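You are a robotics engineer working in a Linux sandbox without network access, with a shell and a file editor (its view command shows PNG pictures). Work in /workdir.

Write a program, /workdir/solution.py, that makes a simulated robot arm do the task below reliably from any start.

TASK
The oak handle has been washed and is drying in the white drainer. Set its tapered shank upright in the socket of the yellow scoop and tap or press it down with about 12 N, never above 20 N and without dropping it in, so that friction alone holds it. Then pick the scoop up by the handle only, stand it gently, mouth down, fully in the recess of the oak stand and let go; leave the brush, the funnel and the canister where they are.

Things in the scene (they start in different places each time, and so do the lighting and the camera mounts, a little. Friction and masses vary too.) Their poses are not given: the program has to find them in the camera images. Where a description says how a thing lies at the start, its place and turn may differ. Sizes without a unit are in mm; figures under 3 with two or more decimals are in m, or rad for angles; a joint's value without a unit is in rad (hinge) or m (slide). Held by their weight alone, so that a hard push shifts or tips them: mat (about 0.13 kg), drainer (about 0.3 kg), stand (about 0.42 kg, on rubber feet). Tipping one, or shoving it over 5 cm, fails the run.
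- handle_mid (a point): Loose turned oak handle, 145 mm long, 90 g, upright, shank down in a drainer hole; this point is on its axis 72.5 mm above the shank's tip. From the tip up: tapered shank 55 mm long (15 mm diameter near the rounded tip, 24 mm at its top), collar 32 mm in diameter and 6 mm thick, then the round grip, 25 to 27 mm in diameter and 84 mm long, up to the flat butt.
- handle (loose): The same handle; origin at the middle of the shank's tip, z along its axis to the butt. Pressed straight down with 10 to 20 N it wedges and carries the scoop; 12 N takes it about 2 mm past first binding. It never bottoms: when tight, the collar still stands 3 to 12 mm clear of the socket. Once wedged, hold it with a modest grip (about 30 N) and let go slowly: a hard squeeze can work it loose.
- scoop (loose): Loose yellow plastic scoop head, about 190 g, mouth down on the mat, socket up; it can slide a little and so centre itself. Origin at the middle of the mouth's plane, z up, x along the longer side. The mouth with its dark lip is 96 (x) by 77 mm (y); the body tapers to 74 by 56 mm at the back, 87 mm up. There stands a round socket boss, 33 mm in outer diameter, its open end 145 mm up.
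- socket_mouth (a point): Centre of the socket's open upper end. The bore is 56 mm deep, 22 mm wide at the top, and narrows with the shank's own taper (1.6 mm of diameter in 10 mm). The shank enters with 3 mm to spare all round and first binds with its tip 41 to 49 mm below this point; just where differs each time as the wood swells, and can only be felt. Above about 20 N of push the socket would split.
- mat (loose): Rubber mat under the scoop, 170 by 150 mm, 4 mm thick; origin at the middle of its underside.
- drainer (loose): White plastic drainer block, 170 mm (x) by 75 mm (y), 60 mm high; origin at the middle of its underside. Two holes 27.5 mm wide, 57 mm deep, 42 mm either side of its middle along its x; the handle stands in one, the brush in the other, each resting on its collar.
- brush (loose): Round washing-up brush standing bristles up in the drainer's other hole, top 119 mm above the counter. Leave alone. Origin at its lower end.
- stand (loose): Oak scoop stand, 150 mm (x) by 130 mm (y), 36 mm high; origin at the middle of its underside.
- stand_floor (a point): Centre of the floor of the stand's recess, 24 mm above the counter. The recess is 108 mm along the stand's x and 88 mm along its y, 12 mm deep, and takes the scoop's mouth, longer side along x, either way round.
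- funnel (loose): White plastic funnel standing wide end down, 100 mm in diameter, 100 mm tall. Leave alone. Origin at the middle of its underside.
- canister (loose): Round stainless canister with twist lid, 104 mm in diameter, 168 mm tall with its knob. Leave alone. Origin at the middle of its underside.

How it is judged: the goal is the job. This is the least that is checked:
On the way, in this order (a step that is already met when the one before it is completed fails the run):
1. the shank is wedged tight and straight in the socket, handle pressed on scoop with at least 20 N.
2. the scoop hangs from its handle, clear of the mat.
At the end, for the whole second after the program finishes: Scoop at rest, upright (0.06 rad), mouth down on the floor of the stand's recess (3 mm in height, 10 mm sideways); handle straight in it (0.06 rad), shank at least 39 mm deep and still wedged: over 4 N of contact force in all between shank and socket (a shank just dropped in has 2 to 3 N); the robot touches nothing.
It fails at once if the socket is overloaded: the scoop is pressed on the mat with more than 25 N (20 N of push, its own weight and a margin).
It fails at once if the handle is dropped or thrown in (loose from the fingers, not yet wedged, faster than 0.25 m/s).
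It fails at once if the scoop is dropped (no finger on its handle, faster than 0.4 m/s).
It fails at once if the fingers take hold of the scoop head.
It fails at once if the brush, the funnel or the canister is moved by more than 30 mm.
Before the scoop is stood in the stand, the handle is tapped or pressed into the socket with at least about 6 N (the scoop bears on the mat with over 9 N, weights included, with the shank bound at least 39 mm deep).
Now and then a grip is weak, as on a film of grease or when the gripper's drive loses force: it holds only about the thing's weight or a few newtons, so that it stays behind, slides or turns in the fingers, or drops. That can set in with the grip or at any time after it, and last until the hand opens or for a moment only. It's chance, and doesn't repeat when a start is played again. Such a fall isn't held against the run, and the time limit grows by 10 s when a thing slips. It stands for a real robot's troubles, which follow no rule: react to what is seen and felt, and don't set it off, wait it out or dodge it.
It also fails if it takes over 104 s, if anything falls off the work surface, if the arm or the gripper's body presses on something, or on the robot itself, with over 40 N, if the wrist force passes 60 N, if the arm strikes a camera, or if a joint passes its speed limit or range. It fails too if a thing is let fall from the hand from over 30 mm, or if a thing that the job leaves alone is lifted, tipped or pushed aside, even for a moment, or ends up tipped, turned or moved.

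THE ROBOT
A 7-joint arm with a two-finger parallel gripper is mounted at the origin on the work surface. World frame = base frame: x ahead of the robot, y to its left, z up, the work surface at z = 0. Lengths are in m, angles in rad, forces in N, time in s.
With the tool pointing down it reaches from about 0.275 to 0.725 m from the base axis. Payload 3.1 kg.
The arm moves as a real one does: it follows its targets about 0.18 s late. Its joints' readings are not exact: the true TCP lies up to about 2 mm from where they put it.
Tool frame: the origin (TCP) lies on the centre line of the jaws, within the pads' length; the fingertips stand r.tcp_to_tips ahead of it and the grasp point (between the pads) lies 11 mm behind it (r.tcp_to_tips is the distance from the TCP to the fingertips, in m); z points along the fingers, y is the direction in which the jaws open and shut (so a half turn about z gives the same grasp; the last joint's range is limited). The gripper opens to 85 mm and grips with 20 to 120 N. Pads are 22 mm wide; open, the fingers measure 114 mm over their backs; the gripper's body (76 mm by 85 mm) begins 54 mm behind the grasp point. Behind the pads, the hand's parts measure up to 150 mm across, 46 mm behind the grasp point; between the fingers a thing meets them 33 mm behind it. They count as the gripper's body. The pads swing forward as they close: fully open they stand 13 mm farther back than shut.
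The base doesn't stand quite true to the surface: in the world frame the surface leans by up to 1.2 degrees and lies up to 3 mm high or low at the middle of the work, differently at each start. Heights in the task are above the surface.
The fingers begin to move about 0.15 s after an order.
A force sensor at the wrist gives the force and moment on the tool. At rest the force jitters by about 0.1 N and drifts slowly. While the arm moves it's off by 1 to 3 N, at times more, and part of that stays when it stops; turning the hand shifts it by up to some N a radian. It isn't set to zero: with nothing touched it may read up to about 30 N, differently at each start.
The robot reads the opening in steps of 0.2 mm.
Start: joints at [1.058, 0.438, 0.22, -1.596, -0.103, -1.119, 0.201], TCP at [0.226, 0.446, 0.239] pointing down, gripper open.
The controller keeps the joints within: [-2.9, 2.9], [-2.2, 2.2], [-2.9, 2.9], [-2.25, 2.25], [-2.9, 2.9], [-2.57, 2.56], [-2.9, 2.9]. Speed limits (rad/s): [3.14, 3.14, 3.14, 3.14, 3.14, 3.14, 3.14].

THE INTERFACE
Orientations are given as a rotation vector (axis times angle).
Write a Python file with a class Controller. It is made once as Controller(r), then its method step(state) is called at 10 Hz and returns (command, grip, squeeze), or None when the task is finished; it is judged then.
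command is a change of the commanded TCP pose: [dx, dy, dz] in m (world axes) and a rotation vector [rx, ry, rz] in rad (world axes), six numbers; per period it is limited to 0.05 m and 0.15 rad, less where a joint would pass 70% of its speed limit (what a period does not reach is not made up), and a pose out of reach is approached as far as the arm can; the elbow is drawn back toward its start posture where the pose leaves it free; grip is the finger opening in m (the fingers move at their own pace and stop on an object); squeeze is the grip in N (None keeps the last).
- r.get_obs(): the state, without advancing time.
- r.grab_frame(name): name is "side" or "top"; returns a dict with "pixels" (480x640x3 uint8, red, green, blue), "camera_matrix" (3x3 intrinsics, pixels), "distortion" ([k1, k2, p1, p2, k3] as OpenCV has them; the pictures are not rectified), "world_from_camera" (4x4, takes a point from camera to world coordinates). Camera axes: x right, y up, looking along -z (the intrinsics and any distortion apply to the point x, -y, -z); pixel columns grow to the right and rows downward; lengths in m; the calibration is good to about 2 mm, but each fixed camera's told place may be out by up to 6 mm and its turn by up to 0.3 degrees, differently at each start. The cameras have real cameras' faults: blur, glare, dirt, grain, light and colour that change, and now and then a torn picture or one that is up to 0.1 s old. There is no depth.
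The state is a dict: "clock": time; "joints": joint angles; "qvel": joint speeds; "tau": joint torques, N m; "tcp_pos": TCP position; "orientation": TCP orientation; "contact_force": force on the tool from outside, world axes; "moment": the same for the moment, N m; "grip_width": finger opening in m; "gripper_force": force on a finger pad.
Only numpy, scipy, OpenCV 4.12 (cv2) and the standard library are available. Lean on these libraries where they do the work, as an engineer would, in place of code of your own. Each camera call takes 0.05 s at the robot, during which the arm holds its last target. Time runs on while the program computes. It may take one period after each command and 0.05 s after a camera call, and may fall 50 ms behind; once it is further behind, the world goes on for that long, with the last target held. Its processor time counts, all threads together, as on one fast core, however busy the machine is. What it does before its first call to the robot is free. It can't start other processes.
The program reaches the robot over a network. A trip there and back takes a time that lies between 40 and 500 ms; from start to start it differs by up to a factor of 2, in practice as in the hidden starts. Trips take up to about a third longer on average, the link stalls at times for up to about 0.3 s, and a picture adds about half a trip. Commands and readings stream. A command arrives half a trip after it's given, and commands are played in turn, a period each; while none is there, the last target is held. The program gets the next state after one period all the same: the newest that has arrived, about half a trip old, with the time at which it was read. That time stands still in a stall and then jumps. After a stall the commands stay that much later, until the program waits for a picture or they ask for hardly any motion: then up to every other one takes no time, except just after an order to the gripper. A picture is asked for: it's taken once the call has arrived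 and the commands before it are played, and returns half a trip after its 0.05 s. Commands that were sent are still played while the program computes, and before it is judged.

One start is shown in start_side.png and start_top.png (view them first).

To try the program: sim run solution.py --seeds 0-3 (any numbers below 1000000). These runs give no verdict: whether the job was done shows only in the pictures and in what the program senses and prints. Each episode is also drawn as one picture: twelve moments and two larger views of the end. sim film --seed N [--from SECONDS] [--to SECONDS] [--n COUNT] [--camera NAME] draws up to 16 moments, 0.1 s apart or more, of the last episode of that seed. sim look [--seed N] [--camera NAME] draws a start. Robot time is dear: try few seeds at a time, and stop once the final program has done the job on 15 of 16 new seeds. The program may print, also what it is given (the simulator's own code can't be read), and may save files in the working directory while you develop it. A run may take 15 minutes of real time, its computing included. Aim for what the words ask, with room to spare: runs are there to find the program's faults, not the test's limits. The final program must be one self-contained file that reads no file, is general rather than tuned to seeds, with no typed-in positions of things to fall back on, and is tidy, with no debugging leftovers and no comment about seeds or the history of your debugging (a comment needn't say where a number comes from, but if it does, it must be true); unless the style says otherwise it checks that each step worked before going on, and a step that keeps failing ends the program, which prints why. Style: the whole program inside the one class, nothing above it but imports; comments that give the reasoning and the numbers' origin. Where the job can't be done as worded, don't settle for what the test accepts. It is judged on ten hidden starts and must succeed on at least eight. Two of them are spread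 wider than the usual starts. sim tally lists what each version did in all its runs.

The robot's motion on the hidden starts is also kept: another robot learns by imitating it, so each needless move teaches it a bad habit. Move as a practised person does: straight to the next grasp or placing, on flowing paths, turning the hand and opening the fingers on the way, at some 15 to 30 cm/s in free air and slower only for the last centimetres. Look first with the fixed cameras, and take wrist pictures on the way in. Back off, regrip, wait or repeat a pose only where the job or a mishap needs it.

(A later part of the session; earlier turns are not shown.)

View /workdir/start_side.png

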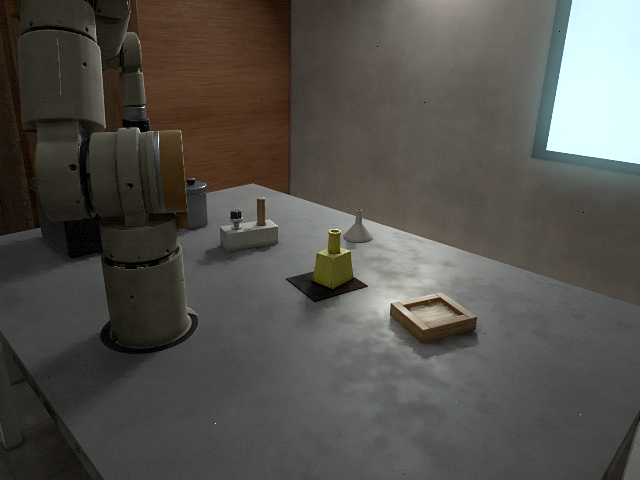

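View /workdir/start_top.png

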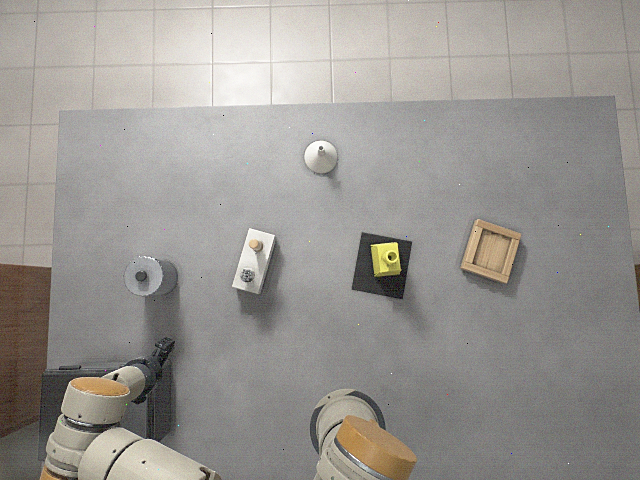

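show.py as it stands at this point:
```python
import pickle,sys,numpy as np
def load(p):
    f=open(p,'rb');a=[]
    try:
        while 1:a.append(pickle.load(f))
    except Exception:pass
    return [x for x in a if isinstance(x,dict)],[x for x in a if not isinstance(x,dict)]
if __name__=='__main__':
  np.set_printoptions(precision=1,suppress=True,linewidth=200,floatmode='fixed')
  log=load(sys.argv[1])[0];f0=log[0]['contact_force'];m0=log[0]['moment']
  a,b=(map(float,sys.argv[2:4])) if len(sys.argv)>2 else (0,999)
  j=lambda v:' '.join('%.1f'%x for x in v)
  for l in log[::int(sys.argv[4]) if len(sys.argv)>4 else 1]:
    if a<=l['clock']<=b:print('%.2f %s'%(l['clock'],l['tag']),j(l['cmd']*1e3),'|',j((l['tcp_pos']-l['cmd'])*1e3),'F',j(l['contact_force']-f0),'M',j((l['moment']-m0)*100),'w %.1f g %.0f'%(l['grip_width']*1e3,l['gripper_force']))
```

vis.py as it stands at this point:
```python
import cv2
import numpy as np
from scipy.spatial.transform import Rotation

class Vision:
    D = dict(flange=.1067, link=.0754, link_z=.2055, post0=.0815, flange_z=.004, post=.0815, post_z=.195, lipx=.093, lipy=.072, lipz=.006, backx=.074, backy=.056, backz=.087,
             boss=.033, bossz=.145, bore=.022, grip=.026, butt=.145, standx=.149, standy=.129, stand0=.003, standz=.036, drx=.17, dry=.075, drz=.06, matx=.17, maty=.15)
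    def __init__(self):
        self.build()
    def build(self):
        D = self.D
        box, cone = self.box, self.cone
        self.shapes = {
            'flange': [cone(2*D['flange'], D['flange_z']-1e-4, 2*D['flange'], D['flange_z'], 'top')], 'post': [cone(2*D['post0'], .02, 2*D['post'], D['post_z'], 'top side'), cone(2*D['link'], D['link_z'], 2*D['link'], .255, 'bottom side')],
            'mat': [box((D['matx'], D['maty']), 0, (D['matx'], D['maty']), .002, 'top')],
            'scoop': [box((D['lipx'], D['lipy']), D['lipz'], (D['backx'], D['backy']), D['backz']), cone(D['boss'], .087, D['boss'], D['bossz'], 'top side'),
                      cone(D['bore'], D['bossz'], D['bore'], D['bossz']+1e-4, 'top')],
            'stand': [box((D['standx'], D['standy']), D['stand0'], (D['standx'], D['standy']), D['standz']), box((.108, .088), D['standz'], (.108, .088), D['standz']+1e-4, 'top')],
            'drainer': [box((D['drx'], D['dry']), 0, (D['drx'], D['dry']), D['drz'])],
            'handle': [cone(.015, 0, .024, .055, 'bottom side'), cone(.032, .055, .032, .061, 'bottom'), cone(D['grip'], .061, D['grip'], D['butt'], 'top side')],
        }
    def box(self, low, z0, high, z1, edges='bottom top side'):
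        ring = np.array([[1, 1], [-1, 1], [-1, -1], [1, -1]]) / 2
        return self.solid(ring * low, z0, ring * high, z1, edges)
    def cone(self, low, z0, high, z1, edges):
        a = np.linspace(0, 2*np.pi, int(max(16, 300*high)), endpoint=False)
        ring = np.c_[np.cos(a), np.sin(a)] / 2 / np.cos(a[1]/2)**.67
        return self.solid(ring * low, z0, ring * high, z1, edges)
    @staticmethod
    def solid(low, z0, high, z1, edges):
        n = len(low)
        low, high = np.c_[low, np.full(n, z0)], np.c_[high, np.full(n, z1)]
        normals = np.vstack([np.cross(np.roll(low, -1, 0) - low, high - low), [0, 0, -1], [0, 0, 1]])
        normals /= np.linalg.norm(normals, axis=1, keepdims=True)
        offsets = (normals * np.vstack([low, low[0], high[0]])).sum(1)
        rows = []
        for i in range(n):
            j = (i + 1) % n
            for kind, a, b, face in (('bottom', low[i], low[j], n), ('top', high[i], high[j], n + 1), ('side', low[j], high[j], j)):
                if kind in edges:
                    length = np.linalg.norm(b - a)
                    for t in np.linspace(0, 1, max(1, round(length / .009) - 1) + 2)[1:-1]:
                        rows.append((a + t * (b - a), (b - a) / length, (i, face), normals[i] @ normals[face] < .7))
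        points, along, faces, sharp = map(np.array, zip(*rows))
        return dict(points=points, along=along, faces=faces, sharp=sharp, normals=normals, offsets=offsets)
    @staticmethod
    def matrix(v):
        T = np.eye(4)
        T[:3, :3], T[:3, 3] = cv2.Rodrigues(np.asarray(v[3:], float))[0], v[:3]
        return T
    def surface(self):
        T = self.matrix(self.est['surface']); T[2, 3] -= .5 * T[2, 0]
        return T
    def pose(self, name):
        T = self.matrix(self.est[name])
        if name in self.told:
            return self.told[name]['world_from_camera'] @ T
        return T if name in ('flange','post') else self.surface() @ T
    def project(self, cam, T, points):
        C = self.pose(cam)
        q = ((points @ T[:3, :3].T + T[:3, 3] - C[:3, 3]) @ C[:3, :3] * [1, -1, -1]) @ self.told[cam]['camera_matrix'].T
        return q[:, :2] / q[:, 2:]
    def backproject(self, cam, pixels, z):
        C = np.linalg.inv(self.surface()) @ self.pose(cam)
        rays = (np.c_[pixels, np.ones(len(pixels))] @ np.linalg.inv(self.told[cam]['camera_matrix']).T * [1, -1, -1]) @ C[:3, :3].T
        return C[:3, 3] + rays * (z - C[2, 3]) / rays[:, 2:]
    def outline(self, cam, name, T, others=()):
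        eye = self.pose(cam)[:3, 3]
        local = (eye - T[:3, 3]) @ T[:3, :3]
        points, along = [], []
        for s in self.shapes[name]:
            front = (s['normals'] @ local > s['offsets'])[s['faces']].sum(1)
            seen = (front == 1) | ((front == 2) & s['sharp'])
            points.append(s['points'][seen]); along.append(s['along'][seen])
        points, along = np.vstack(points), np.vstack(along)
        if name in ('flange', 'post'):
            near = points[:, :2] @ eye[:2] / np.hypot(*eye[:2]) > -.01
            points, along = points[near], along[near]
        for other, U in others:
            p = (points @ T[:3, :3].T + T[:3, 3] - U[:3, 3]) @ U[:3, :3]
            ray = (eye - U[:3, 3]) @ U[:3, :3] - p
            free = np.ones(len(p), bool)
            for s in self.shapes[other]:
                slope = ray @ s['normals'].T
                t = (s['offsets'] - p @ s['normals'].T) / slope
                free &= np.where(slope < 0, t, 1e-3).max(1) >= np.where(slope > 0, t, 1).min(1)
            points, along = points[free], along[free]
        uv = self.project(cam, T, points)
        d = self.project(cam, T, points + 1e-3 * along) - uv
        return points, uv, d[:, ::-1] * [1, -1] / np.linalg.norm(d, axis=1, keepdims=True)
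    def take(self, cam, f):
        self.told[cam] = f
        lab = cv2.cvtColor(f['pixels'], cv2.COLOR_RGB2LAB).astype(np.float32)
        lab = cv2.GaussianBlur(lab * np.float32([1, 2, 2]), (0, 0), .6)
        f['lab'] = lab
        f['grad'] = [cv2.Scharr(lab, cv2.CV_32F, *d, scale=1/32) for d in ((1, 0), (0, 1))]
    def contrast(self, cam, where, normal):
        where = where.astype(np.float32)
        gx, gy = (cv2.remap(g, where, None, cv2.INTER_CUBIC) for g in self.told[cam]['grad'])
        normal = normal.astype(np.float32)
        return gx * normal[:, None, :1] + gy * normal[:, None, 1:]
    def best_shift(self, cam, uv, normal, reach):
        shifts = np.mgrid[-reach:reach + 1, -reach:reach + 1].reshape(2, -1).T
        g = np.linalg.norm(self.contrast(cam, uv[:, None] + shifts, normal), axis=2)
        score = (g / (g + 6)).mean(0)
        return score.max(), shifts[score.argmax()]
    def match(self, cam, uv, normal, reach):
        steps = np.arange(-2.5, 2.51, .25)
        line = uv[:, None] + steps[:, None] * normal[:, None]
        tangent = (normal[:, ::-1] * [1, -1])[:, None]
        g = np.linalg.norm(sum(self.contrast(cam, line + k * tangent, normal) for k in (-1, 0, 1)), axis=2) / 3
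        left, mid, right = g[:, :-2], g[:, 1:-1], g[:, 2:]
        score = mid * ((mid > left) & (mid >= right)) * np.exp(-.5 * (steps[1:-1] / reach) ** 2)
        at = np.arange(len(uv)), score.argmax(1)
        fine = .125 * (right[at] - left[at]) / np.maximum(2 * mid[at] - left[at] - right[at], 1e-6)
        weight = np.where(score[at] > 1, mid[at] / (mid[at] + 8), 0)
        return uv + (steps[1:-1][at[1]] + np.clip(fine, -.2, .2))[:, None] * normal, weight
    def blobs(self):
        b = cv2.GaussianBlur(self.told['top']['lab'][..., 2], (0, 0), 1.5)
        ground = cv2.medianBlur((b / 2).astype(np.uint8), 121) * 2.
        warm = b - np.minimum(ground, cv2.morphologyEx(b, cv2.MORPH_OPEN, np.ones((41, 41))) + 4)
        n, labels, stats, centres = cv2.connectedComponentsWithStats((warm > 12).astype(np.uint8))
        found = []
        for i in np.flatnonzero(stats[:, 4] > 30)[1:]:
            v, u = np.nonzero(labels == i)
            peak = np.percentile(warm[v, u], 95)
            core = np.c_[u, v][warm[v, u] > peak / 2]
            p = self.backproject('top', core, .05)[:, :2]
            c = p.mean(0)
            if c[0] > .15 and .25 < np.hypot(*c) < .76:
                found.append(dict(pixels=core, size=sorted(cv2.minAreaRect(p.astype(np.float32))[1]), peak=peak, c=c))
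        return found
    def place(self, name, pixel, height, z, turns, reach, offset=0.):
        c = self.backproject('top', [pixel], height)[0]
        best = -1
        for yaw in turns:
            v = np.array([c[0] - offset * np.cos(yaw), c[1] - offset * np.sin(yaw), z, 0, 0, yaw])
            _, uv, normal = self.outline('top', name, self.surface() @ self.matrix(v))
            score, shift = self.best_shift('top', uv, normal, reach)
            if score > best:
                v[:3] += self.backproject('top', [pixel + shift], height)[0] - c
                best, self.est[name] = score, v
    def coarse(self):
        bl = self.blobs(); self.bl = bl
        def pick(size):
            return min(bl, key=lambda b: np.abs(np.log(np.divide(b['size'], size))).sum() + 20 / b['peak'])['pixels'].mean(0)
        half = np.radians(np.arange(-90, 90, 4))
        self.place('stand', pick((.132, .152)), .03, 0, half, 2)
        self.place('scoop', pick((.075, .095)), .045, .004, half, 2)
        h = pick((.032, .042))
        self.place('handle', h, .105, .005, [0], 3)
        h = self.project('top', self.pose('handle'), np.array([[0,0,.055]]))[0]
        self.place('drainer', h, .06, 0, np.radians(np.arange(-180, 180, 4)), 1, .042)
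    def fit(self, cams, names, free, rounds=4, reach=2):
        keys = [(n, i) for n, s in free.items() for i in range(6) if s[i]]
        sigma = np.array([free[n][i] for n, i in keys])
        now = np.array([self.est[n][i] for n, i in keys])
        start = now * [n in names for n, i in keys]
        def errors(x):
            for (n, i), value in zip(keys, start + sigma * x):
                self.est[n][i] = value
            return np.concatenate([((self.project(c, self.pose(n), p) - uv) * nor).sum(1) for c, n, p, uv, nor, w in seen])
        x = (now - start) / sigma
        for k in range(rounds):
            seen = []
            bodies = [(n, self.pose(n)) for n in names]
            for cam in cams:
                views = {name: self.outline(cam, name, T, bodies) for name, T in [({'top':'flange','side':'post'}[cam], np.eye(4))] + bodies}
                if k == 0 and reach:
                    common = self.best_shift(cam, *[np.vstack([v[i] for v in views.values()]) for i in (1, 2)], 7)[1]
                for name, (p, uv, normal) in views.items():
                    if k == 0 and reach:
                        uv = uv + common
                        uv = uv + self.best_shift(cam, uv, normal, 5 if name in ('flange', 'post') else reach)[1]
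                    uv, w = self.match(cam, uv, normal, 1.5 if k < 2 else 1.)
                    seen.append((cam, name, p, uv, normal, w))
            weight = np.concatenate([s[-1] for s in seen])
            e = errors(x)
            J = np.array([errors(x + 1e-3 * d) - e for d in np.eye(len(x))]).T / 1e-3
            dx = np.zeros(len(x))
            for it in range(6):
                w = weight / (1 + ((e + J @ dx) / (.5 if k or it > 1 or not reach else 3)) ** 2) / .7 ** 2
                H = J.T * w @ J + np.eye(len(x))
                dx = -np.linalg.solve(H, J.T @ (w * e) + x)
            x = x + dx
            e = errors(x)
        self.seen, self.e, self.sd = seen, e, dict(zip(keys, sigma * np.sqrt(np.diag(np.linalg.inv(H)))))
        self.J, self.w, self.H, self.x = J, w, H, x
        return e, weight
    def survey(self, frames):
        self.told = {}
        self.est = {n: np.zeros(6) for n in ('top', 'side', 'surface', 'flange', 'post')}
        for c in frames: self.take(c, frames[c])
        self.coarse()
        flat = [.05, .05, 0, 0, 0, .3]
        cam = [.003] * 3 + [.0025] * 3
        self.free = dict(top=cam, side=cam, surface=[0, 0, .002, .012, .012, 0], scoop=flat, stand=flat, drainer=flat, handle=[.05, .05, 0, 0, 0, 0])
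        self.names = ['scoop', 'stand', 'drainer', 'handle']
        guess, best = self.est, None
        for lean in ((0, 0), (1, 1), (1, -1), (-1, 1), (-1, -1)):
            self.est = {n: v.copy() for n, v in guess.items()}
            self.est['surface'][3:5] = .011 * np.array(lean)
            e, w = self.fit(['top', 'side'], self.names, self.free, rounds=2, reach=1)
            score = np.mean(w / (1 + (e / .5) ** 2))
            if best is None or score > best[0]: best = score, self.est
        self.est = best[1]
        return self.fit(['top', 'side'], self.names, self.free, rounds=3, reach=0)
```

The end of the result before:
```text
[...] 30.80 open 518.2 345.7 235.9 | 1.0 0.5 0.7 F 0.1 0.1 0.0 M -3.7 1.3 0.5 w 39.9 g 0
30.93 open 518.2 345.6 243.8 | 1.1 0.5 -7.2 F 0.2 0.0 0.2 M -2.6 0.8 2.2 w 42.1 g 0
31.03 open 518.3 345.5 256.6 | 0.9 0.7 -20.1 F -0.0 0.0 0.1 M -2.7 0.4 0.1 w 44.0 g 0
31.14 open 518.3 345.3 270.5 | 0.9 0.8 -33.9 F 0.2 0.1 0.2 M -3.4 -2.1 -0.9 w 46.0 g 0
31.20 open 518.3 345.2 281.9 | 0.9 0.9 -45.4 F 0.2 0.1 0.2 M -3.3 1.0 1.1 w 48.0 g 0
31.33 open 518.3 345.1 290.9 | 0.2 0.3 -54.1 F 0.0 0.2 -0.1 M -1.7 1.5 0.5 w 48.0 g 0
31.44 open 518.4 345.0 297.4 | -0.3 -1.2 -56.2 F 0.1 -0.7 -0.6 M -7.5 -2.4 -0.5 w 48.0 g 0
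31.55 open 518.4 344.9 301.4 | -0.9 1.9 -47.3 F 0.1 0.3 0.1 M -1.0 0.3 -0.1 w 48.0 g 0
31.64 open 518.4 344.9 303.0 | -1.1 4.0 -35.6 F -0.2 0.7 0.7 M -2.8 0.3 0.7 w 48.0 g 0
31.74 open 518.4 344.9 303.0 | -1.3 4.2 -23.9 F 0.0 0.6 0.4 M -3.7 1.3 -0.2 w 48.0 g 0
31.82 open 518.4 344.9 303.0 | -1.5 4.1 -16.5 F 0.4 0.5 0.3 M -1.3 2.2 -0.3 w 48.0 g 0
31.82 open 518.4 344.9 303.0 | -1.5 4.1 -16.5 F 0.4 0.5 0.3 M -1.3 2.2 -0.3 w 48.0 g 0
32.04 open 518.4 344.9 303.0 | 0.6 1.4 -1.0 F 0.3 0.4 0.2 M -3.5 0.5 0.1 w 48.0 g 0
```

```bash
cd /workdir; cat > snaps.py <<'E'
import sys,cv2,numpy as np
from show import load
def proj(f,p):
    T=f['world_from_camera'];q=(np.array(p)-T[:3,3])@T[:3,:3]*[1,-1,-1];u=f['camera_matrix']@q;return (u[:2]/u[2])
t=[]
for tag,c,f,st,*_ in load(sys.argv[1])[1]:
    u,v=proj(f,st['tcp_pos']-[0,0,.08]);t.append(cv2.resize(cv2.getRectSubPix(f['pixels'],(90,160),(float(u),float(v)))[...,::-1],None,fx=5,fy=5,interpolation=cv2.INTER_CUBIC))
while len(t)%4:t.append(t[0]*0)
cv2.imwrite('pics/s.png',np.vstack([np.hstack(t[i:i+4]) for i in range(0,len(t),4)]))
E
python3 snaps.py data/p0.pkl; python3 - <<'E'
import pickle,numpy as np
from show import load
from scipy.spatial.transform import Rotation as R
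np.set_printoptions(precision=2,suppress=True)
for l in load('data/p0.pkl')[0][50::25]: print(l['clock'],(R.from_rotvec(l['orientation'])*R.from_rotvec(l['rot']).inv()).as_rotvec()*1e3,l['joints'])
for s in range(12): print(pickle.load(open(f'data/start_{s}.pkl','rb'))[0]['tcp_pos']*1e3)
E
```

View /workdir/pics/s.png

```text
6.05 [ 4.01 -5.8  -0.37] [-0.4   0.7   0.12 -1.56 -0.08 -0.89 -1.05]
8.85 [ 3.67 -8.08 -1.13] [-0.13  0.42  0.27 -1.48 -0.1  -1.24 -0.63]
11.975 [ 3.57 -6.39 -0.56] [-0.12  0.44  0.26 -1.51 -0.1  -1.21 -0.62]
14.475 [ 3.92 -5.97 -0.31] [-0.11  0.47  0.25 -1.55 -0.11 -1.13 -0.62]
16.9417 [ 3.75 -6.34 -0.35] [-0.1   0.49  0.24 -1.57 -0.11 -1.09 -0.62]
19.4667 [ 3.49 -6.31 -0.43] [-0.1   0.49  0.24 -1.58 -0.11 -1.08 -0.62]
22.15 [  7.24  -6.91 -10.11] [ 0.28  0.53  0.46 -1.29 -0.22 -1.35 -0.37]
25.45 [ 5.63 -4.79 -0.31] [ 0.43  0.66  0.45 -1.16 -0.27 -1.36 -0.26]
27.9 [ 5.64 -4.8  -0.32] [ 0.45  0.67  0.42 -1.17 -0.25 -1.34 -0.27]
30.4167 [ 5.44 -5.4  -0.59] [ 0.45  0.68  0.41 -1.17 -0.25 -1.32 -0.27]
[224.59 445.49 235.41]
[224.97 446.4  239.09]
[224.61 445.48 235.4 ]
[225.25 446.26 239.1 ]
[224.54 445.52 235.49]
[223.54 442.92 233.71]
[223.47 442.93 233.76]
[224.13 443.7  237.4 ]
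[225.05 446.36 239.09]
[224.54 445.53 235.5 ]
[224.5  445.55 235.45]
[224.16 443.62 237.38]
```

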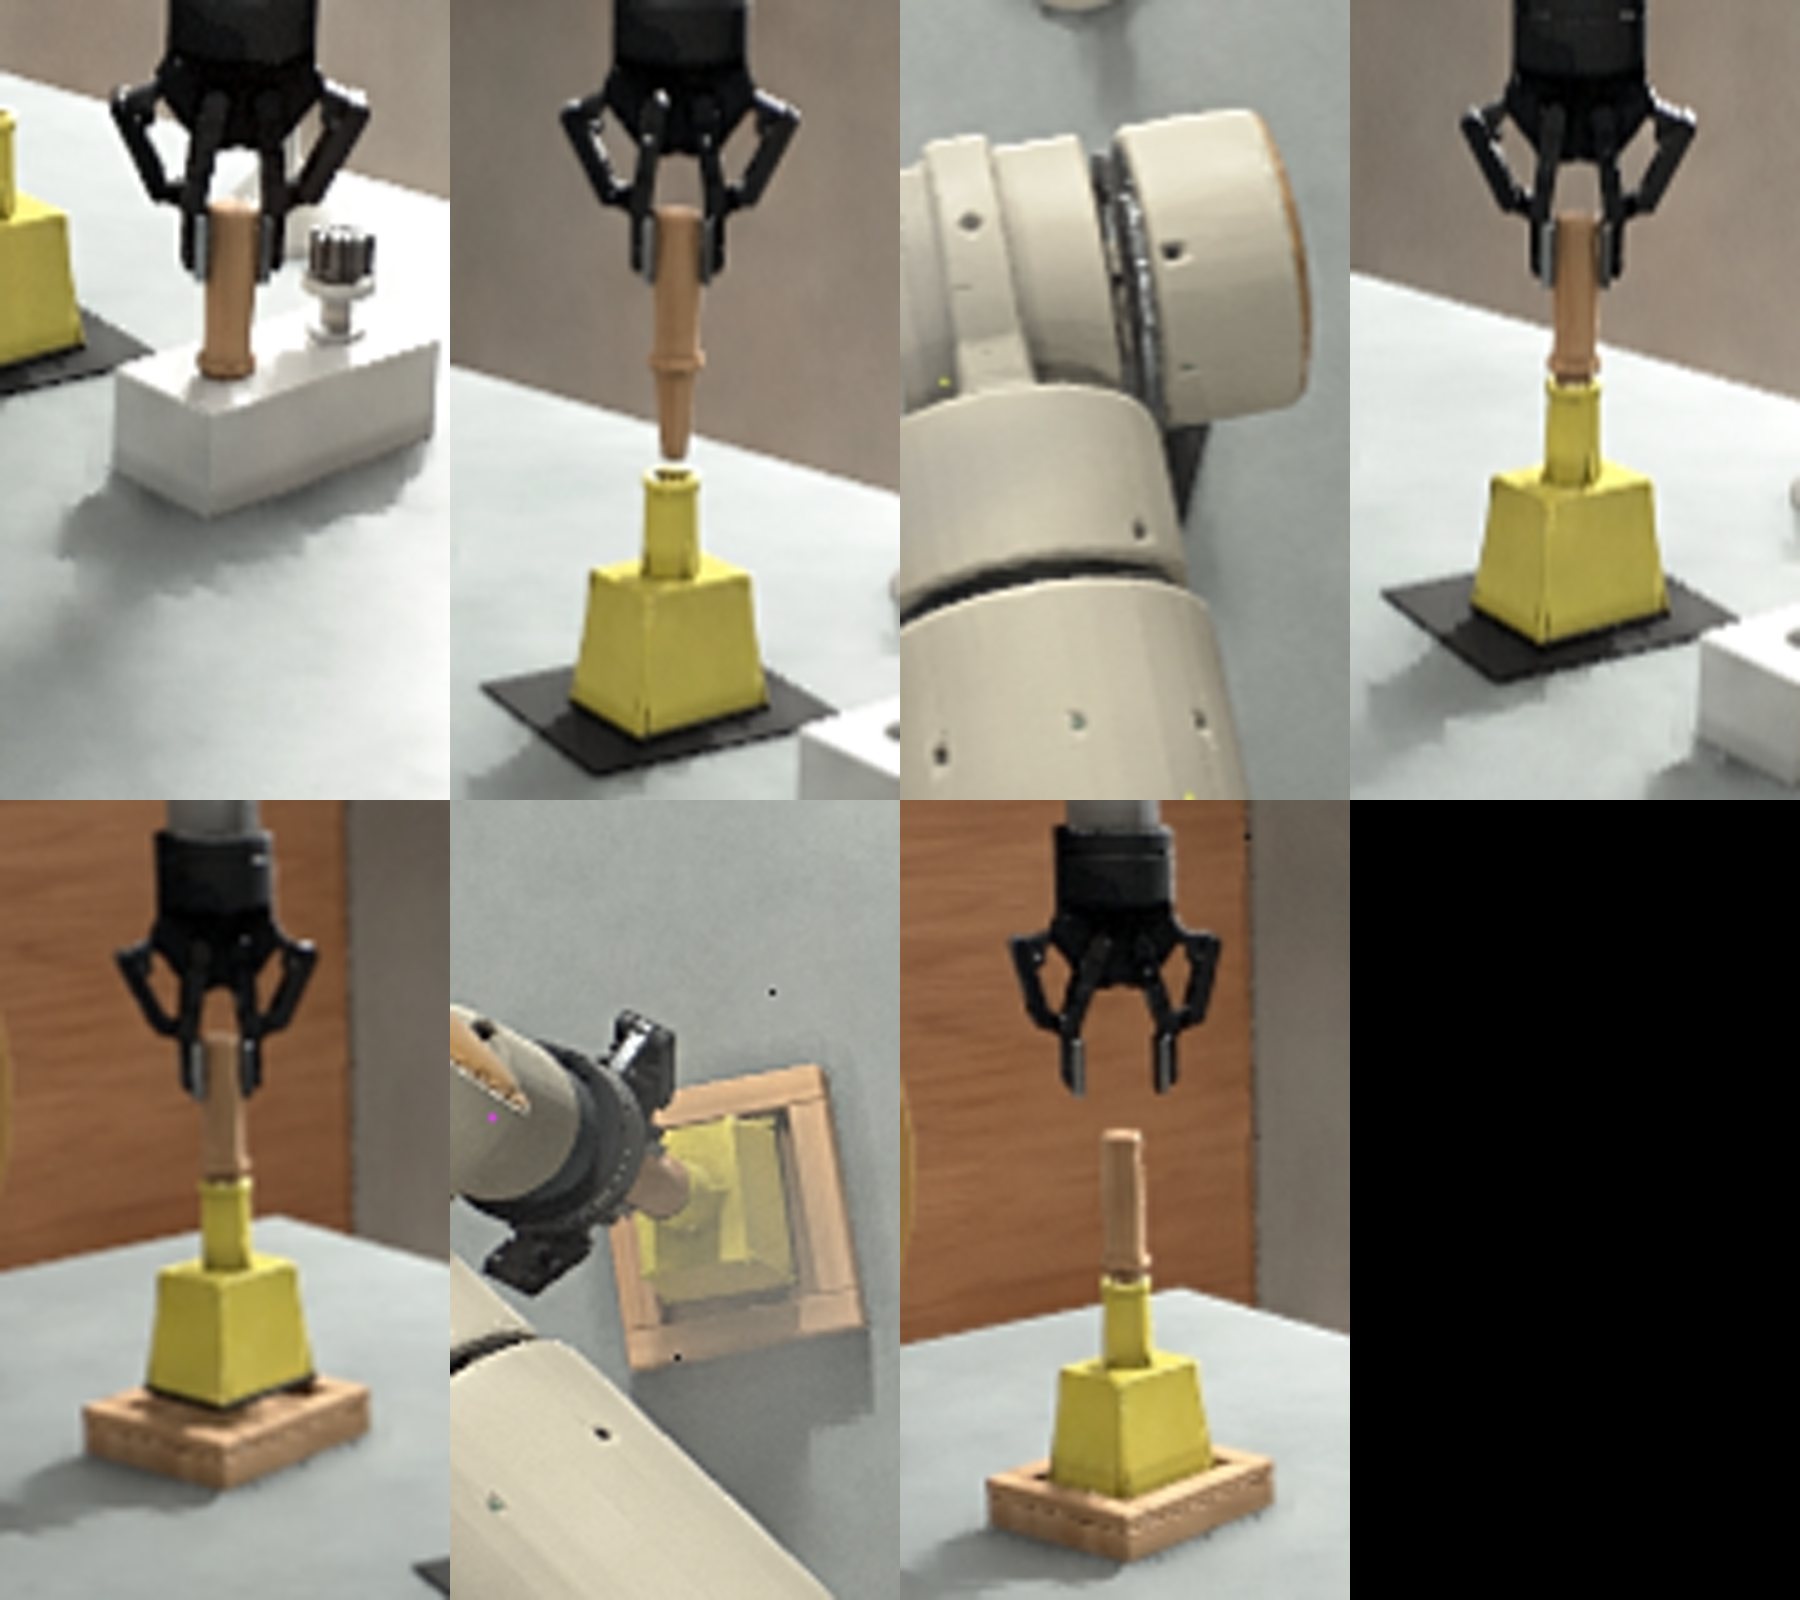

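```bash
cd /workdir; cat > solution.py <<'E'
from collections import deque

import cv2
import numpy as np
from numpy.linalg import inv, norm
from scipy.interpolate import BSpline
from scipy.optimize import approx_fprime, least_squares
from scipy.spatial.transform import Rotation


class Controller:
    """Wedge the oak handle in the scoop's socket, then stand the scoop in its stand.

    Both cameras resolve only about 3 mm a pixel and the shank has 3 mm to spare, so
    things are found by fitting models of their edges to a fraction of a pixel. The last
    millimetres of every contact are felt with the wrist sensor. The job is written as a
    generator that yields one command a period. Poses are 4x4 matrices; m, rad, N, s.
    """

    class Mishap(Exception):
        """A step did not work; the text says which."""

    # From the task description.
    PERIOD = 0.1
    START = np.array([0.226, 0.446, 0.239])
    REACH = (0.275, 0.725)
    MAT = 0.004             # thickness
    SOCKET = 0.145          # the socket's open end above the scoop's mouth
    SEATED = 0.098          # a wedged tip above the mouth: binds at 45 +- 4 mm, then 2 more
    FLOOR, RIM = 0.024, 0.036   # of the stand's recess
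    PUSH = 12.0
    SQUEEZE = 30.0

    # With the TCP this far above the tip, the pads' whole length is on the grip and the
    # butt stays 11 mm short of the hand's parts.
    GRASP = 0.112
    # 12 mm to spare either side of the grip, and the fingers' backs still miss the brush.
    OPEN = 0.050
    # N/m, measured by pressing the wedged scoop on the stand; the wedge itself is softer.
    STIFFNESS = 8000.0

    def __init__(self, r):
        self.r = r
        cv2.setNumThreads(1)
        self.shapes = self.models()
        self.frames, self.prior, self.shift, self.held = {}, {}, {}, {}
        self.wrenches = deque(maxlen=6)
        self.grip = self.OPEN
        self.plan = self.job()

    def step(self, state):
        self.state = state
        self.wrenches.append(np.r_[state["contact_force"], state["moment"]])
        try:
            return next(self.plan, None)
        except self.Mishap as why:
            print(f"Giving up: {why}.")
            return None

    # ------------------------------------------------------------------ the job

    def job(self):
        # Commands add to the controller's target, which is the told start pose, pointing
        # down; until it first moves, the arm itself rests up to 7 mm away from that.
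        tool = self.tool()
        start = self.START if norm(tool[:3, 3] - self.START) < 0.01 else tool[:3, 3]
        self.home = self.target = self.level(start, self.heading(tool)) @ self.turn(x=np.pi)
        self.survey()
        self.in_socket = False
        for tries_left in (3, 2, 1, 0):
            try:
                if not self.held:
                    yield from self.grasp()
                if not self.in_socket:
                    yield from self.carry_to_socket()
                    yield from self.enter_socket()
                yield from self.press()
                yield from self.carry_to_stand()
                yield from self.set_down()
                yield from self.leave()
                print("Done: the scoop stands in the recess with its handle wedged in.")
                return
            except self.Mishap as why:
                if not tries_left:
                    raise
                print(f"At {self.state['clock']:.1f} s {why}; trying again.")
            yield from self.recover()

    def grasp(self):
        """Take the handle from above, with the jaws across the side camera's line of sight.

        That camera then sees the handle between the fingers and measures what they shift
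        it by. Along the line of sight the flat pads leave it where it is, so an error
        common to handle and socket cancels.
        """
        handle = self.pose("handle")
        axis = handle[:3, 2]
        sight = self.pose("scoop")[:3, 3] - self.pose("side")[:3, 3]
        goal = self.frame(handle[:3, 3] + self.GRASP * axis, -axis, sight)
        self.grip = self.OPEN
        # The fingertips reach the butt 41 mm before the goal: the path is straight by then.
        high = np.clip((self.target - goal)[:3, 3] @ axis, 0, 0.12)
        yield from self.move(goal, [goal[:3, 3] + h * axis for h in (high, high / 4)])
        yield from self.wait(1)
        self.grip = 0.0
        for _ in range(20):
            yield from self.wait(1)
            if self.state["gripper_force"] > self.SQUEEZE / 2:
                break
        if not 0.021 < self.state["grip_width"] < 0.030:
            raise self.Mishap("the fingers did not close on the handle's grip")
        self.held = {"handle": self.slide(z=self.GRASP) @ self.turn(x=np.pi)}

    def carry_to_socket(self):
        """Draw the handle straight out and bring it to a stop over the socket."""
        goal = self.over_socket(0.015)
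        here, there = self.target[:3, 3], goal[:3, 3]
        rise = (there - here) @ self.up
        yield from self.move(goal, [here + 0.5 * rise * self.up, here + (rise + 0.03) * self.up,
                                    there + 0.03 * self.up])

    def enter_socket(self):
        """Line the tip up by the side camera and ease it past the socket's rim."""
        yield from self.look_at_load(["handle"])
        self.fit(["side"], ["scoop", "handle"], {"scoop": [0.001, 0.001, 0.003, 0, 0, 0]})
        yield from self.move(self.over_socket(0.002), speed=0.05)
        if (yield from self.feel(0.007, force=2.5, lead=0.002)):
            raise self.Mishap("the tip met the socket's rim")
        self.tare()
        self.in_socket = True

    def press(self):
        """Go down to 3 mm short of the earliest binding, then feel the way to 12 N."""
        yield from self.move(self.over_socket(-0.038), speed=0.03)
        if not (yield from self.feel(0.018, force=self.PUSH, lead=0.0016, comply=True)):
            raise self.Mishap("the handle slid in the fingers instead of wedging")
        yield from self.wait(2)
        scoop, handle = self.pose("scoop"), self.tool() @ self.held["handle"]
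        tip = (inv(scoop) @ handle)[2, 3]
        if self.SOCKET - tip < 0.039:
            raise self.Mishap("the shank jammed short of its seat")
        # The scoop has centred itself on the shank. The hand springs back when unloaded.
        mouth = (handle @ self.slide(z=-tip - self.PUSH / self.STIFFNESS))[:3, 3]
        self.held["scoop"] = inv(self.tool()) @ self.frame(mouth, handle[:3, 2], scoop[:3, 0])

    def carry_to_stand(self):
        """Lift the scoop just over the stand's rim, turning it to the recess on the way."""
        goal = self.over_recess(self.RIM + 0.010)
        here, there = self.target[:3, 3], goal[:3, 3]
        rise = max((there - here) @ self.up, 0) + 0.02
        yield from self.move(goal, [here + 0.5 * rise * self.up, here + rise * self.up,
                                    there + 0.02 * self.up], speed=0.2)
        yield from self.look_at_load(["scoop", "handle"])

    def set_down(self):
        """Lower the scoop until the floor of the recess bears it."""
        yield from self.move(self.over_recess(self.FLOOR + 0.003), speed=0.03)
        if not (yield from self.feel(0.008, force=1.5, lead=0.0009)):
            raise self.Mishap("the floor of the recess was not felt")

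    def leave(self):
        yield from self.let_go()
        yield from self.move(self.target @ self.slide(z=-0.07), speed=0.15)
        yield from self.wait(2)

    def recover(self):
        raise self.Mishap("no recovery")
        yield

    def let_go(self):
        """Open by a millimetre a period until the pads are off, so as not to jolt the wedge."""
        self.held = {}
        for self.grip in self.state["grip_width"] + 0.001 * np.arange(5):
            yield from self.wait(1)
        self.grip = self.OPEN
        yield from self.wait(1)

    def over_socket(self, height):
        """The tool pose that has the handle upright, its tip this far above the socket."""
        tip = self.pose("scoop") @ self.slide(z=self.SOCKET + height)
        across = (self.target @ self.held["handle"])[:3, 0]
        return self.frame(tip[:3, 3], tip[:3, 2], across) @ inv(self.held["handle"])

    def over_recess(self, height):
        """The tool pose that has the scoop square over the recess, its mouth at this height.

        Of the two ways round, take the shorter turn that keeps the last joint in range.
        """
        def cost(goal):
            turn = self.heading(goal @ inv(self.target))
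            return abs(turn) + 10 * (abs(self.state["joints"][6] - turn) > 2.3)

        mouth = self.pose("stand") @ self.slide(z=height)
        return min((mouth @ self.turn(z=a) @ inv(self.held["scoop"]) for a in (0, np.pi)), key=cost)

    # ------------------------------------------------------------------ moving and feeling

    def tool(self):
        return self.matrix(np.r_[self.state["tcp_pos"], self.state["orientation"]])

    def command(self, pose):
        """The command that takes the controller's target to this pose."""
        if self.held and self.state["grip_width"] < 0.018:
            raise self.Mishap("the handle slipped out of the fingers")
        change = np.r_[(pose - self.target)[:3, 3], self.rotvec(pose @ inv(self.target))]
        self.target = pose
        return change, self.grip, self.SQUEEZE

    def wait(self, periods):
        for _ in range(periods):
            yield self.command(self.target)

    def move(self, goal, corners=(), speed=0.27):
        """Follow a spline that rounds the corners, turning the hand on the way."""
        start = self.target
        points = np.array([start[:3, 3], *corners, goal[:3, 3]])
        degree = min(2, len(points) - 1)
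        knots = np.pad(np.linspace(0, 1, len(points) - degree + 1), degree, "edge")
        path = BSpline(knots, points, degree)(np.linspace(0, 1, 300))
        pieces = norm(np.diff(path, axis=0), axis=1) + 1e-9
        gone = np.cumsum(pieces) - pieces / 2
        # Speed up at 0.6 m/s^2 and brake at half that, so the lagging arm arrives settled.
        pace = np.minimum(speed, np.sqrt(2 * np.minimum(0.6 * gone, 0.3 * (pieces.sum() - gone))))
        times = np.r_[0, np.cumsum(pieces / pace)]
        turn = self.rotvec(goal @ inv(start))
        periods = int(np.ceil(max(times[-1], 2 * norm(turn)) / self.PERIOD))
        for share in np.arange(1, periods + 1) / periods:
            # The turn is kept to the middle of the path, where the load is clear of things.
            turned = np.sin(np.interp(share, (0.15, 0.8), (0, np.pi / 2))) ** 2
            pose = self.turn(*turned * turn) @ start
            pose[:3, 3] = [np.interp(share * times[-1], times, c) for c in path.T]
            yield self.command(pose)

    def tare(self):
        self.zero = np.median(self.wrenches, axis=0)

    def feel(self, travel, force, lead, comply=False):
        """Sink until the load is borne with this force; False if the travel runs out first.

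        A command is felt about 0.5 s after it is given. So the target is never put further
        below the arm's last known place than `lead`, nor than would bring the force to
        12 N: however late the readings come, the force has a bound.
        """
        while travel > 0:
            wrench = np.mean(list(self.wrenches)[-2:], axis=0) - self.zero
            borne = wrench[:3] @ self.up
            ahead = (self.tool() - self.target)[:3, 3] @ self.up
            if borne > force:
                # Take back what is still on its way to the arm.
                yield self.command(self.slide(*max(ahead, 0) * self.up) @ self.target)
                return True
            room = min(lead, (self.PUSH - borne) / self.STIFFNESS) - ahead
            sink = np.clip(room, 0.00006, lead / 4)
            step = -sink * self.up
            if comply:
                # Give way to the socket's wall, so as not to tilt the scoop. The moment,
                # over its 0.3 m lever, shows a sideways force with less noise than the force.
                sideways = np.cross(self.up, wrench[3:]) / 0.3
                step += 0.00015 * sideways / max(norm(sideways), 0.7, borne / 2)
            travel -= sink
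            yield self.command(self.slide(*step) @ self.target)
        return False

    # ------------------------------------------------------------------ looking

    def survey(self):
        """Find the things, the surface and the cameras' true poses, all in one fit."""
        names = ["scoop", "stand", "drainer", "handle", "flange", "column"]
        # Spreads: about half of the limits that the task gives.
        camera, flat = [0.003] * 3 + [0.0025] * 3, [0.05, 0.05, 0, 0, 0, 0.3]
        free = {"top": camera, "side": camera, "surface": [0, 0, 0.002, 0.012, 0.012, 0],
                "scoop": flat, "stand": flat, "drainer": flat, "handle": [0.05, 0.05, 0, 0, 0, 0]}
        for _ in range(4):
            for cam in ("top", "side"):
                self.snap(cam)
                self.put(cam, self.frames[cam]["world_from_camera"])
            self.put("surface", self.slide(x=np.mean(self.REACH)))
            self.put("flange", np.eye(4))
            self.put("column", np.eye(4))
            if not self.rough_layout():
                continue
            # The lean moves things by up to 3 pixels in the side view, enough to catch
            # the wrong one of two parallel edges: start from several leans, keep the best.
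            trials = []
            for lean in ((0, 0), (1, 1), (1, -1), (-1, 1), (-1, -1)):
                self.shift = {name: np.zeros(6) for name in self.shift}
                self.shift["surface"][3:5] = 0.011 * np.array(lean)
                trials.append((self.fit(["top", "side"], names, free, 2, 7)["all"], self.shift))
            self.shift = max(trials, key=lambda trial: trial[0])[1]
            if min(self.fit(["top", "side"], names, free).values()) > 0.2:
                self.up = self.pose("surface")[:3, 2]
                return
        raise self.Mishap("the scoop, the handle and the stand were not all found")

    def rough_layout(self):
        """Tell the three warm-coloured things apart by their size in the top picture."""
        blobs = self.warm_blobs()
        if len(blobs) < 3:
            return False
        turns = [self.turn(z=a) for a in np.radians(np.arange(-90, 270, 4))]
        for name, size, middle, foot, count in (("stand", (0.130, 0.150), 0.03, 0, 45),
                                                ("scoop", (0.075, 0.095), 0.04, self.MAT, 45),
                                                ("handle", (0.032, 0.042), 0.10, 0.005, 1)):
            blob = min(blobs, key=lambda b: norm(np.log(b["size"] / size), 1) + 20 / b["warmth"])
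            centre = self.unproject(blob["pixels"], foot + middle).mean(axis=0)
            origin = self.slide(*centre) @ self.slide(z=-middle)
            self.put(name, self.best_pose(name, [origin @ t for t in turns[:count]])[1])
        hole = self.pose("handle") @ self.turn(z=0) @ self.slide(z=-0.005)
        self.put("drainer", self.best_pose("drainer", [hole @ t @ self.slide(x=0.042) for t in turns])[1])
        return True

    def look_at_load(self, names):
        """Measure how the load really sits in the fingers; it may have slid down them."""
        yield from self.wait(3)
        self.snap("side")
        self.tare()
        lead = names[0]
        expected = self.tool() @ self.held[lead]
        slid = [self.slide(*-d * self.up) @ expected for d in np.arange(-0.01, 0.045, 0.002)]
        self.put(lead, max(slid, key=lambda T: self.search("side", *self.outline("side", lead, T)[1:], 1)[0]))
        free = {"handle": [0, 0.002, 0.005, 0.01, 0, 0], "scoop": [0.001, 0.001, 0.005, 0, 0, 0.03]}
        if self.fit(["side"], [lead], {lead: free[lead]}, reach=2)[lead] < 0.2:
            raise self.Mishap(f"the {lead} is not seen in the hand")
        change = inv(self.tool()) @ self.pose(lead) @ inv(self.held[lead])
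        self.held = {name: change @ self.held[name] for name in names}

    def snap(self, cam):
        """Take a picture and keep its colour gradients. Hue counts double: shadows lack it."""
        frame = dict(self.r.grab_frame(cam))
        self.state = self.r.get_obs()
        lab = cv2.cvtColor(frame["pixels"], cv2.COLOR_RGB2LAB) * np.float32([1, 2, 2])
        frame["lab"] = lab = cv2.GaussianBlur(lab, (0, 0), 0.6)
        frame["slopes"] = [cv2.Scharr(lab, -1, *d, scale=1 / 32) for d in ((1, 0), (0, 1))]
        self.frames[cam] = frame

    def warm_blobs(self):
        """Patches of the top picture, within reach, that are yellower than their surroundings."""
        yellow = cv2.GaussianBlur(self.frames["top"]["lab"][..., 2], (0, 0), 1.5)
        # The opening, wider than the scoop, follows glare; the median spans the stand.
        ground = np.minimum(2.0 * cv2.medianBlur((yellow / 2).astype(np.uint8), 121),
                            cv2.morphologyEx(yellow, cv2.MORPH_OPEN, np.ones((41, 41))) + 4)
        warmth = yellow - ground
        _, labels, stats, _ = cv2.connectedComponentsWithStats((warmth > 12).astype(np.uint8))
        blobs = []
        for label in np.flatnonzero(stats[:, cv2.CC_STAT_AREA] > 30)[1:]:
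            v, u = np.nonzero(labels == label)
            peak = np.percentile(warmth[v, u], 95)
            pixels = np.c_[u, v][warmth[v, u] > peak / 2]
            places = self.unproject(pixels, 0.05)[:, :2].astype(np.float32)
            centre, size, _ = cv2.minAreaRect(places)
            if centre[0] > 0.15 and self.REACH[0] - 0.03 < norm(centre) < self.REACH[1] + 0.04:
                blobs.append({"pixels": pixels, "size": np.sort(size) + 1e-4, "warmth": peak})
        return blobs

    def best_pose(self, name, poses):
        """The score and pose, nudged by up to 3 pixels, that best match the top picture."""
        found = [self.search("top", *self.outline("top", name, pose)[1:], 3) for pose in poses]
        (score, nudge), pose = max(zip(found, poses), key=lambda pair: pair[0][0])
        place = self.unproject(self.project("top", pose, np.zeros((1, 3))) + nudge, pose[2, 3])[0]
        return score, self.slide(*place - pose[:3, 3]) @ pose

    def fit(self, cams, names, free, rounds=3, reach=0):
        """Adjust poses until the models' edges lie on the pictures' edges.

        `free` gives each adjustable pose its expected spread along and about its own axes
        (0: fixed). Returns, for each thing and for "all", how well it then matches, 0 to 1.
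        """
        keys = [(name, i) for name in free for i in np.flatnonzero(free[name])]
        spread = np.array([free[name][i] for name, i in keys])
        x = np.array([self.shift[name][i] for name, i in keys]) / spread

        def misses(x):
            for (name, i), value in zip(keys, x * spread):
                self.shift[name][i] = value
            return np.concatenate([((self.project(cam, self.pose(name), points) - found) * normals).sum(1)
                                   for cam, name, points, found, normals, _ in edges])

        def residuals(step):
            # Cauchy's loss on the edges alone: shadows and hidden parts must not pull.
            miss = (before + slopes @ step) / scale
            return np.r_[np.sign(miss) * scale / 0.7 * np.sqrt(weights * np.log1p(miss ** 2)), x + step]

        for _ in range(rounds):
            edges = [edge for cam in cams for edge in self.match(cam, names, reach)]
            weights = np.concatenate([edge[-1] for edge in edges])
            before, slopes = misses(x), approx_fprime(x, misses, 1e-3).reshape(-1, len(x))
            step = np.zeros_like(x)
            for scale in (3.0, 0.5) if reach else (0.5,):
                step = least_squares(residuals, step, method="lm", ftol=1e-3).x
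            x, reach = x + step, 0
        match = weights / (1 + (misses(x) / 0.5) ** 2)
        owners = np.concatenate([[edge[1]] * len(edge[2]) for edge in edges])
        return {"all": match.mean(), **{name: match[owners == name].mean() for name in set(owners)}}

    def match(self, cam, names, reach):
        """Pair points on the models' visible edges with the nearest strong picture edges."""
        # Of the robot's base, the top camera sees the flange well and the side one the column.
        names = [name for name in names if (cam, name) not in (("top", "column"), ("side", "flange"))]
        views = {name: self.outline(cam, name, self.pose(name), names) for name in names}
        views = {name: view for name, view in views.items() if len(view[0])}
        common = self.search(cam, *(np.vstack([v[i] for v in views.values()]) for i in (1, 2)), reach)[1]
        offsets = np.arange(-2.5, 2.6, 0.25)
        for name, (points, pixels, normals) in views.items():
            if reach:
                own = 5 if name in ("flange", "column") else 1
                pixels = pixels + common + self.search(cam, pixels + common, normals, own)[1]
            lines = pixels[:, None] + offsets[:, None] * normals[:, None]
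            along = normals[:, None, ::-1] * [1, -1]
            slope = norm(sum(self.slope(cam, lines + k * along, normals) for k in (-1, 0, 1)), axis=2) / 3
            left, mid, right = slope[:, :-2], slope[:, 1:-1], slope[:, 2:]
            peaks = mid * (mid > left) * (mid >= right) * np.exp(-0.5 * (offsets[1:-1] / 1.3) ** 2)
            best = np.arange(len(points)), peaks.argmax(axis=1)
            left, mid, right = left[best], mid[best], right[best]
            vertex = np.clip((right - left) / np.maximum(2 * mid - left - right, 1e-6), -1, 1) / 8
            found = pixels + (offsets[1:-1][best[1]] + vertex)[:, None] * normals
            yield cam, name, points, found, normals, (peaks[best] > 1) * mid / (mid + 8)

    def search(self, cam, pixels, normals, reach):
        """The score and whole-pixel nudge that put most of an outline on edges."""
        nudges = np.mgrid[-reach:reach + 1, -reach:reach + 1].reshape(2, -1).T
        slope = norm(self.slope(cam, pixels[:, None] + nudges, normals), axis=2)
        scores = (slope / (slope + 6)).mean(axis=0)
        return scores.max(), nudges[scores.argmax()]

    def slope(self, cam, pixels, normals):
        """The colour's rate of change along each normal, at that normal's row of pixels."""
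        du, dv = (cv2.remap(image, np.float32(pixels), None, cv2.INTER_CUBIC)
                  for image in self.frames[cam]["slopes"])
        return du * np.float32(normals[:, None, :1]) + dv * np.float32(normals[:, None, 1:])

    def outline(self, cam, name, pose, blockers=()):
        """Points on a model's visible edges: in its own frame, as pixels, and their normals."""
        eye = (inv(pose) @ self.pose(cam))[:3, 3]
        rows = []
        for solid in self.shapes[name]:
            facing = (solid["normals"] @ eye > solid["offsets"])[solid["faces"]].sum(axis=1)
            rows.append(solid["edges"][(facing == 1) | (facing == 2) & solid["sharp"]])
        rows = np.vstack(rows)
        if name in ("flange", "column"):    # the arm hides their far halves
            rows = rows[rows[:, :2] @ eye[:2] > -0.01 * norm(eye[:2])]
        for other in set(blockers) - {"flange", "column"}:
            into = inv(self.pose(other)) @ pose
            for solid in self.shapes[other]:
                # A ray to the eye misses a convex solid if it leaves by one face's plane
                # before it has entered by all the others.
                points = self.apply(into, rows[:, :3])
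                rate = (self.apply(into, eye) - points) @ solid["normals"].T
                at = (solid["offsets"] - points @ solid["normals"].T) / rate
                rows = rows[np.where(rate < 0, at, 1e-3).max(axis=1) >= np.where(rate > 0, at, 1).min(axis=1)]
        points = rows[:, :3]
        pixels = self.project(cam, pose, points)
        along = self.project(cam, pose, points + 1e-3 * rows[:, 3:]) - pixels
        return points, pixels, along[:, ::-1] * [1, -1] / norm(along, axis=1, keepdims=True)

    def project(self, cam, pose, points):
        seen = self.apply(inv(self.pose(cam)) @ pose, points) * [1, -1, -1]
        seen = seen @ self.frames[cam]["camera_matrix"].T
        return seen[:, :2] / seen[:, 2:]

    def unproject(self, pixels, z):
        """Where the top camera's rays through these pixels reach the height z."""
        camera = self.pose("top")
        rays = np.c_[pixels, np.ones(len(pixels))] @ inv(self.frames["top"]["camera_matrix"]).T
        rays = rays * [1, -1, -1] @ camera[:3, :3].T
        return camera[:3, 3] + rays * (z - camera[2, 3]) / rays[:, 2:]

    # ------------------------------------------------------------------ models and poses

    def models(self):
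        """Each thing as convex solids. Sizes are the task's, except for the robot's base and
        the scoop's yellow body above its dark lip, which were measured in the pictures."""
        solid = self.solid
        return {
            "flange": [solid(213.4, 3.9, 213.4, 4, "top")],
            "column": [solid(163, 20, 163, 195, "top side"), solid(151, 205.5, 151, 255, "bottom side")],
            "scoop": [solid((93, 72), 6, (74, 56), 87), solid(33, 87, 33, 145, "top side"),
                      solid(22, 145, 22, 145.1, "top")],
            "stand": [solid((149, 129), 3, (149, 129), 36), solid((108, 88), 36, (108, 88), 36.1, "top")],
            "drainer": [solid((170, 75), 0, (170, 75), 60)],
            "handle": [solid(15, 0, 24, 55, "bottom side"), solid(32, 55, 32, 61, "bottom"),
                       solid(25.5, 61, 25.5, 145, "top side")],
        }

    @staticmethod
    def solid(low_size, low_z, high_size, high_z, edges="bottom top side"):
        """A frustum, round (size: diameter) or square-cornered (size: x, y), given in mm.

        Holds its face planes, and a point about every 9 mm along the wanted edges, each
        with its direction and its two faces.
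        """
        if np.isscalar(low_size):
            angles = np.linspace(0, 2 * np.pi, int(max(16, 0.3 * low_size)), endpoint=False)
            ring = np.c_[np.cos(angles), np.sin(angles)] / (1 + np.cos(angles[1] / 2))
        else:
            ring = np.array([[1, 1], [-1, 1], [-1, -1], [1, -1]]) / 2
        n = len(ring)
        low = np.c_[ring * low_size, np.full(n, low_z)] / 1000
        high = np.c_[ring * high_size, np.full(n, high_z)] / 1000
        normals = np.vstack([np.cross(np.roll(low, -1, axis=0) - low, high - low), [0, 0, -1], [0, 0, 1]])
        normals /= norm(normals, axis=1, keepdims=True)
        rows, faces = [], []
        for i in range(n):
            j = (i + 1) % n
            for kind, a, b, face in (("bottom", low[i], low[j], n), ("top", high[i], high[j], n + 1),
                                     ("side", low[j], high[j], j)):
                if kind in edges:
                    for point in np.linspace(a, b, max(3, round(norm(b - a) / 0.009) + 1))[1:-1]:
                        rows.append(np.r_[point, (b - a) / norm(b - a)])
                        faces.append((i, face))
        faces = np.array(faces)
        return {"edges": np.array(rows), "faces": faces, "normals": normals,
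                "sharp": normals[faces].prod(axis=1).sum(axis=1) < 0.7,
                "offsets": (normals * np.vstack([low, low[0], high[0]])).sum(axis=1)}

    def ground(self, name):
        """The frame a pose is kept in: loose things go with the surface when it is adjusted."""
        return self.pose("surface") if name in ("scoop", "stand", "drainer", "handle") else np.eye(4)

    def pose(self, name):
        return self.ground(name) @ self.prior[name] @ self.matrix(self.shift[name])

    def put(self, name, pose):
        self.prior[name], self.shift[name] = inv(self.ground(name)) @ pose, np.zeros(6)

    @staticmethod
    def matrix(six):
        pose = np.eye(4)
        pose[:3, :3], pose[:3, 3] = cv2.Rodrigues(np.array(six[3:], float))[0], six[:3]
        return pose

    def slide(self, x=0.0, y=0.0, z=0.0):
        return self.matrix([x, y, z, 0, 0, 0])

    def turn(self, x=0.0, y=0.0, z=0.0):
        return self.matrix([0, 0, 0, x, y, z])

    def level(self, place, heading):
        return self.matrix([*place, 0, 0, heading])

    @staticmethod
    def frame(origin, z, towards):
        """The pose with this z axis whose x axis is nearest to `towards`."""
        pose = np.eye(4)
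        y = np.cross(z, towards)
        y /= norm(y)
        pose[:3] = np.c_[np.cross(y, z), y, z, origin]
        return pose

    @staticmethod
    def apply(pose, points):
        return points @ pose[:3, :3].T + pose[:3, 3]

    @staticmethod
    def heading(pose):
        return np.arctan2(pose[1, 0], pose[0, 0])

    @staticmethod
    def rotvec(pose):
        return Rotation.from_matrix(pose[:3, :3]).as_rotvec()
E
cat > devtail.py <<'E'

import pickle, time, os
Base = Controller
class Controller(Base):
    def __init__(s, r):
        Base.__init__(s, r); s.out = None
    def dump(s, x):
        if s.out is None:
            n = 'data/run_%d.pkl' % (time.time_ns() // 1000 % 10**10); s.out = open(n, 'wb'); print('LOG', n)
        pickle.dump(x, s.out); s.out.flush()
    def tagname(s):
        g, n = s.plan, []
        while g is not None and hasattr(g, 'gi_code'): n.append(g.gi_code.co_name); g = g.gi_yieldfrom
        return '/'.join(n[1:])
    def step(s, st):
        out = Base.step(s, st)
        s.dump(dict(st, cmd=s.target[:3, 3].copy(), rot=s.rotvec(s.target), tag=s.tagname(), zero=getattr(s, 'zero', np.zeros(6)), held=bool(s.held)))
        if out is None:
            s.snap('side'); s.snap('top')
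        return out
    def snap(s, c):
        Base.snap(s, c)
        s.dump(('', c, {k: v for k, v in s.frames[c].items() if k not in ('lab', 'slopes')}, s.state, {k: s.pose(k) for k in s.prior}, dict(s.held)))
    def fit(s, cams, names, free, *a, **k):
        q = Base.fit(s, cams, names, free, *a, **k)
        if not a: print('  fit %.1f' % s.state['clock'], ' '.join('%s %.2f' % x for x in sorted(q.items())), [(n, np.round(s.shift[n] * 1e3, 1).tolist()) for n in free if len(free) < 3 or n == 'surface'])
        return q
    def look_at_load(s, *a):
        h = dict(s.held); r = yield from Base.look_at_load(s, *a)
        n = 'scoop' if 'scoop' in h else 'handle'; d = inv(h[n]) @ s.held[n]
        print('  load', n, np.round(d[:3, 3] * 1e3, 1), np.round(s.rotvec(d) * 1e3))
        return r
E
cat > summ.py <<'E'
import sys,itertools,numpy as np
from show import load
def summ(p):
  log=load(p)[0]
  for tag,g in itertools.groupby(log,key=lambda l:l['tag'].split('/')[0]):
    g=list(g);F=np.array([l['contact_force']-l['zero'][:3] for l in g]);w=[l['grip_width']*1e3 for l in g];gf=[l['gripper_force'] for l in g]
    if tag in('grasp',''):continue
    print('   %-16s %.1f-%.1f w %.1f-%.1f g %.0f-%.0f'%(tag,g[0]['clock'],g[-1]['clock'],min(w),max(w),min(gf),max(gf)),'Fz %.1f lat %.1f'%(F[:,2].max(),np.hypot(*F[:,:2].T).max()) if g[0]['zero'].any() or tag=='enter_socket' and (F:=F[5:]).size else '')
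if __name__=='__main__':summ(sys.argv[1])
E
cat > go.sh <<'E'
cat solution.py devtail.py $EXTRA > dev.py
for s in "$@"; do sim run dev.py --seeds $s > out.txt; grep -v "^1 run\|printed:\|LOG" out.txt; f=$(ls -t data/run_*.pkl | head -1); mv $f data/r$s.pkl; python3 summ.py data/r$s.pkl; done
E
cat > off.py <<'E'
import pickle,time,numpy as np
from solution import Controller
np.set_printoptions(precision=1,suppress=True,linewidth=200)
class R:
    def __init__(s,st,fr,k):s.st,s.fr,s.k=st,fr,k
    def grab_frame(s,c):return s.fr[c][s.k]
    def get_obs(s):return s.st
class C(Controller):
    def fit(s,*a,**k): s.q=Controller.fit(s,*a,**k);return s.q
if __name__=='__main__':
 for s in range(24):
    st,fr=pickle.load(open(f'data/start_{s}.pkl','rb'));o=[]
    for k in(1,0):
        c=C(R(st,fr,k));t=time.process_time();c.survey();t=time.process_time()-t
        o.append(np.r_[c.apply(c.pose('scoop'),np.array([0,0,.145])),c.apply(c.pose('handle'),np.array([0,0,.12]))])
    print(s,'%.2f'%t,c.shift['surface'][2:5]*1e3,(o[0]-o[1])*1e3,' '.join('%s %.2f'%x for x in sorted(c.q.items())))
E
OMP_NUM_THREADS=1 python3 off.py
```

```text
0 0.69 [ 0.1 12.2  1.1] [-0.1  0.   0.  -0.  -0.   0. ] all 0.57 column 0.57 drainer 0.52 flange 0.70 handle 0.59 scoop 0.57 stand 0.58
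Traceback (most recent call last):
  File "/workdir/off.py", line 14, in <module>
    c=C(R(st,fr,k));t=time.process_time();c.survey();t=time.process_time()-t
                                          ~~~~~~~~^^
  File "/workdir/solution.py", line 293, in survey
    raise self.Mishap("the scoop, the handle and the stand were not all found")
solution.Controller.Mishap: the scoop, the handle and the stand were not all found
```

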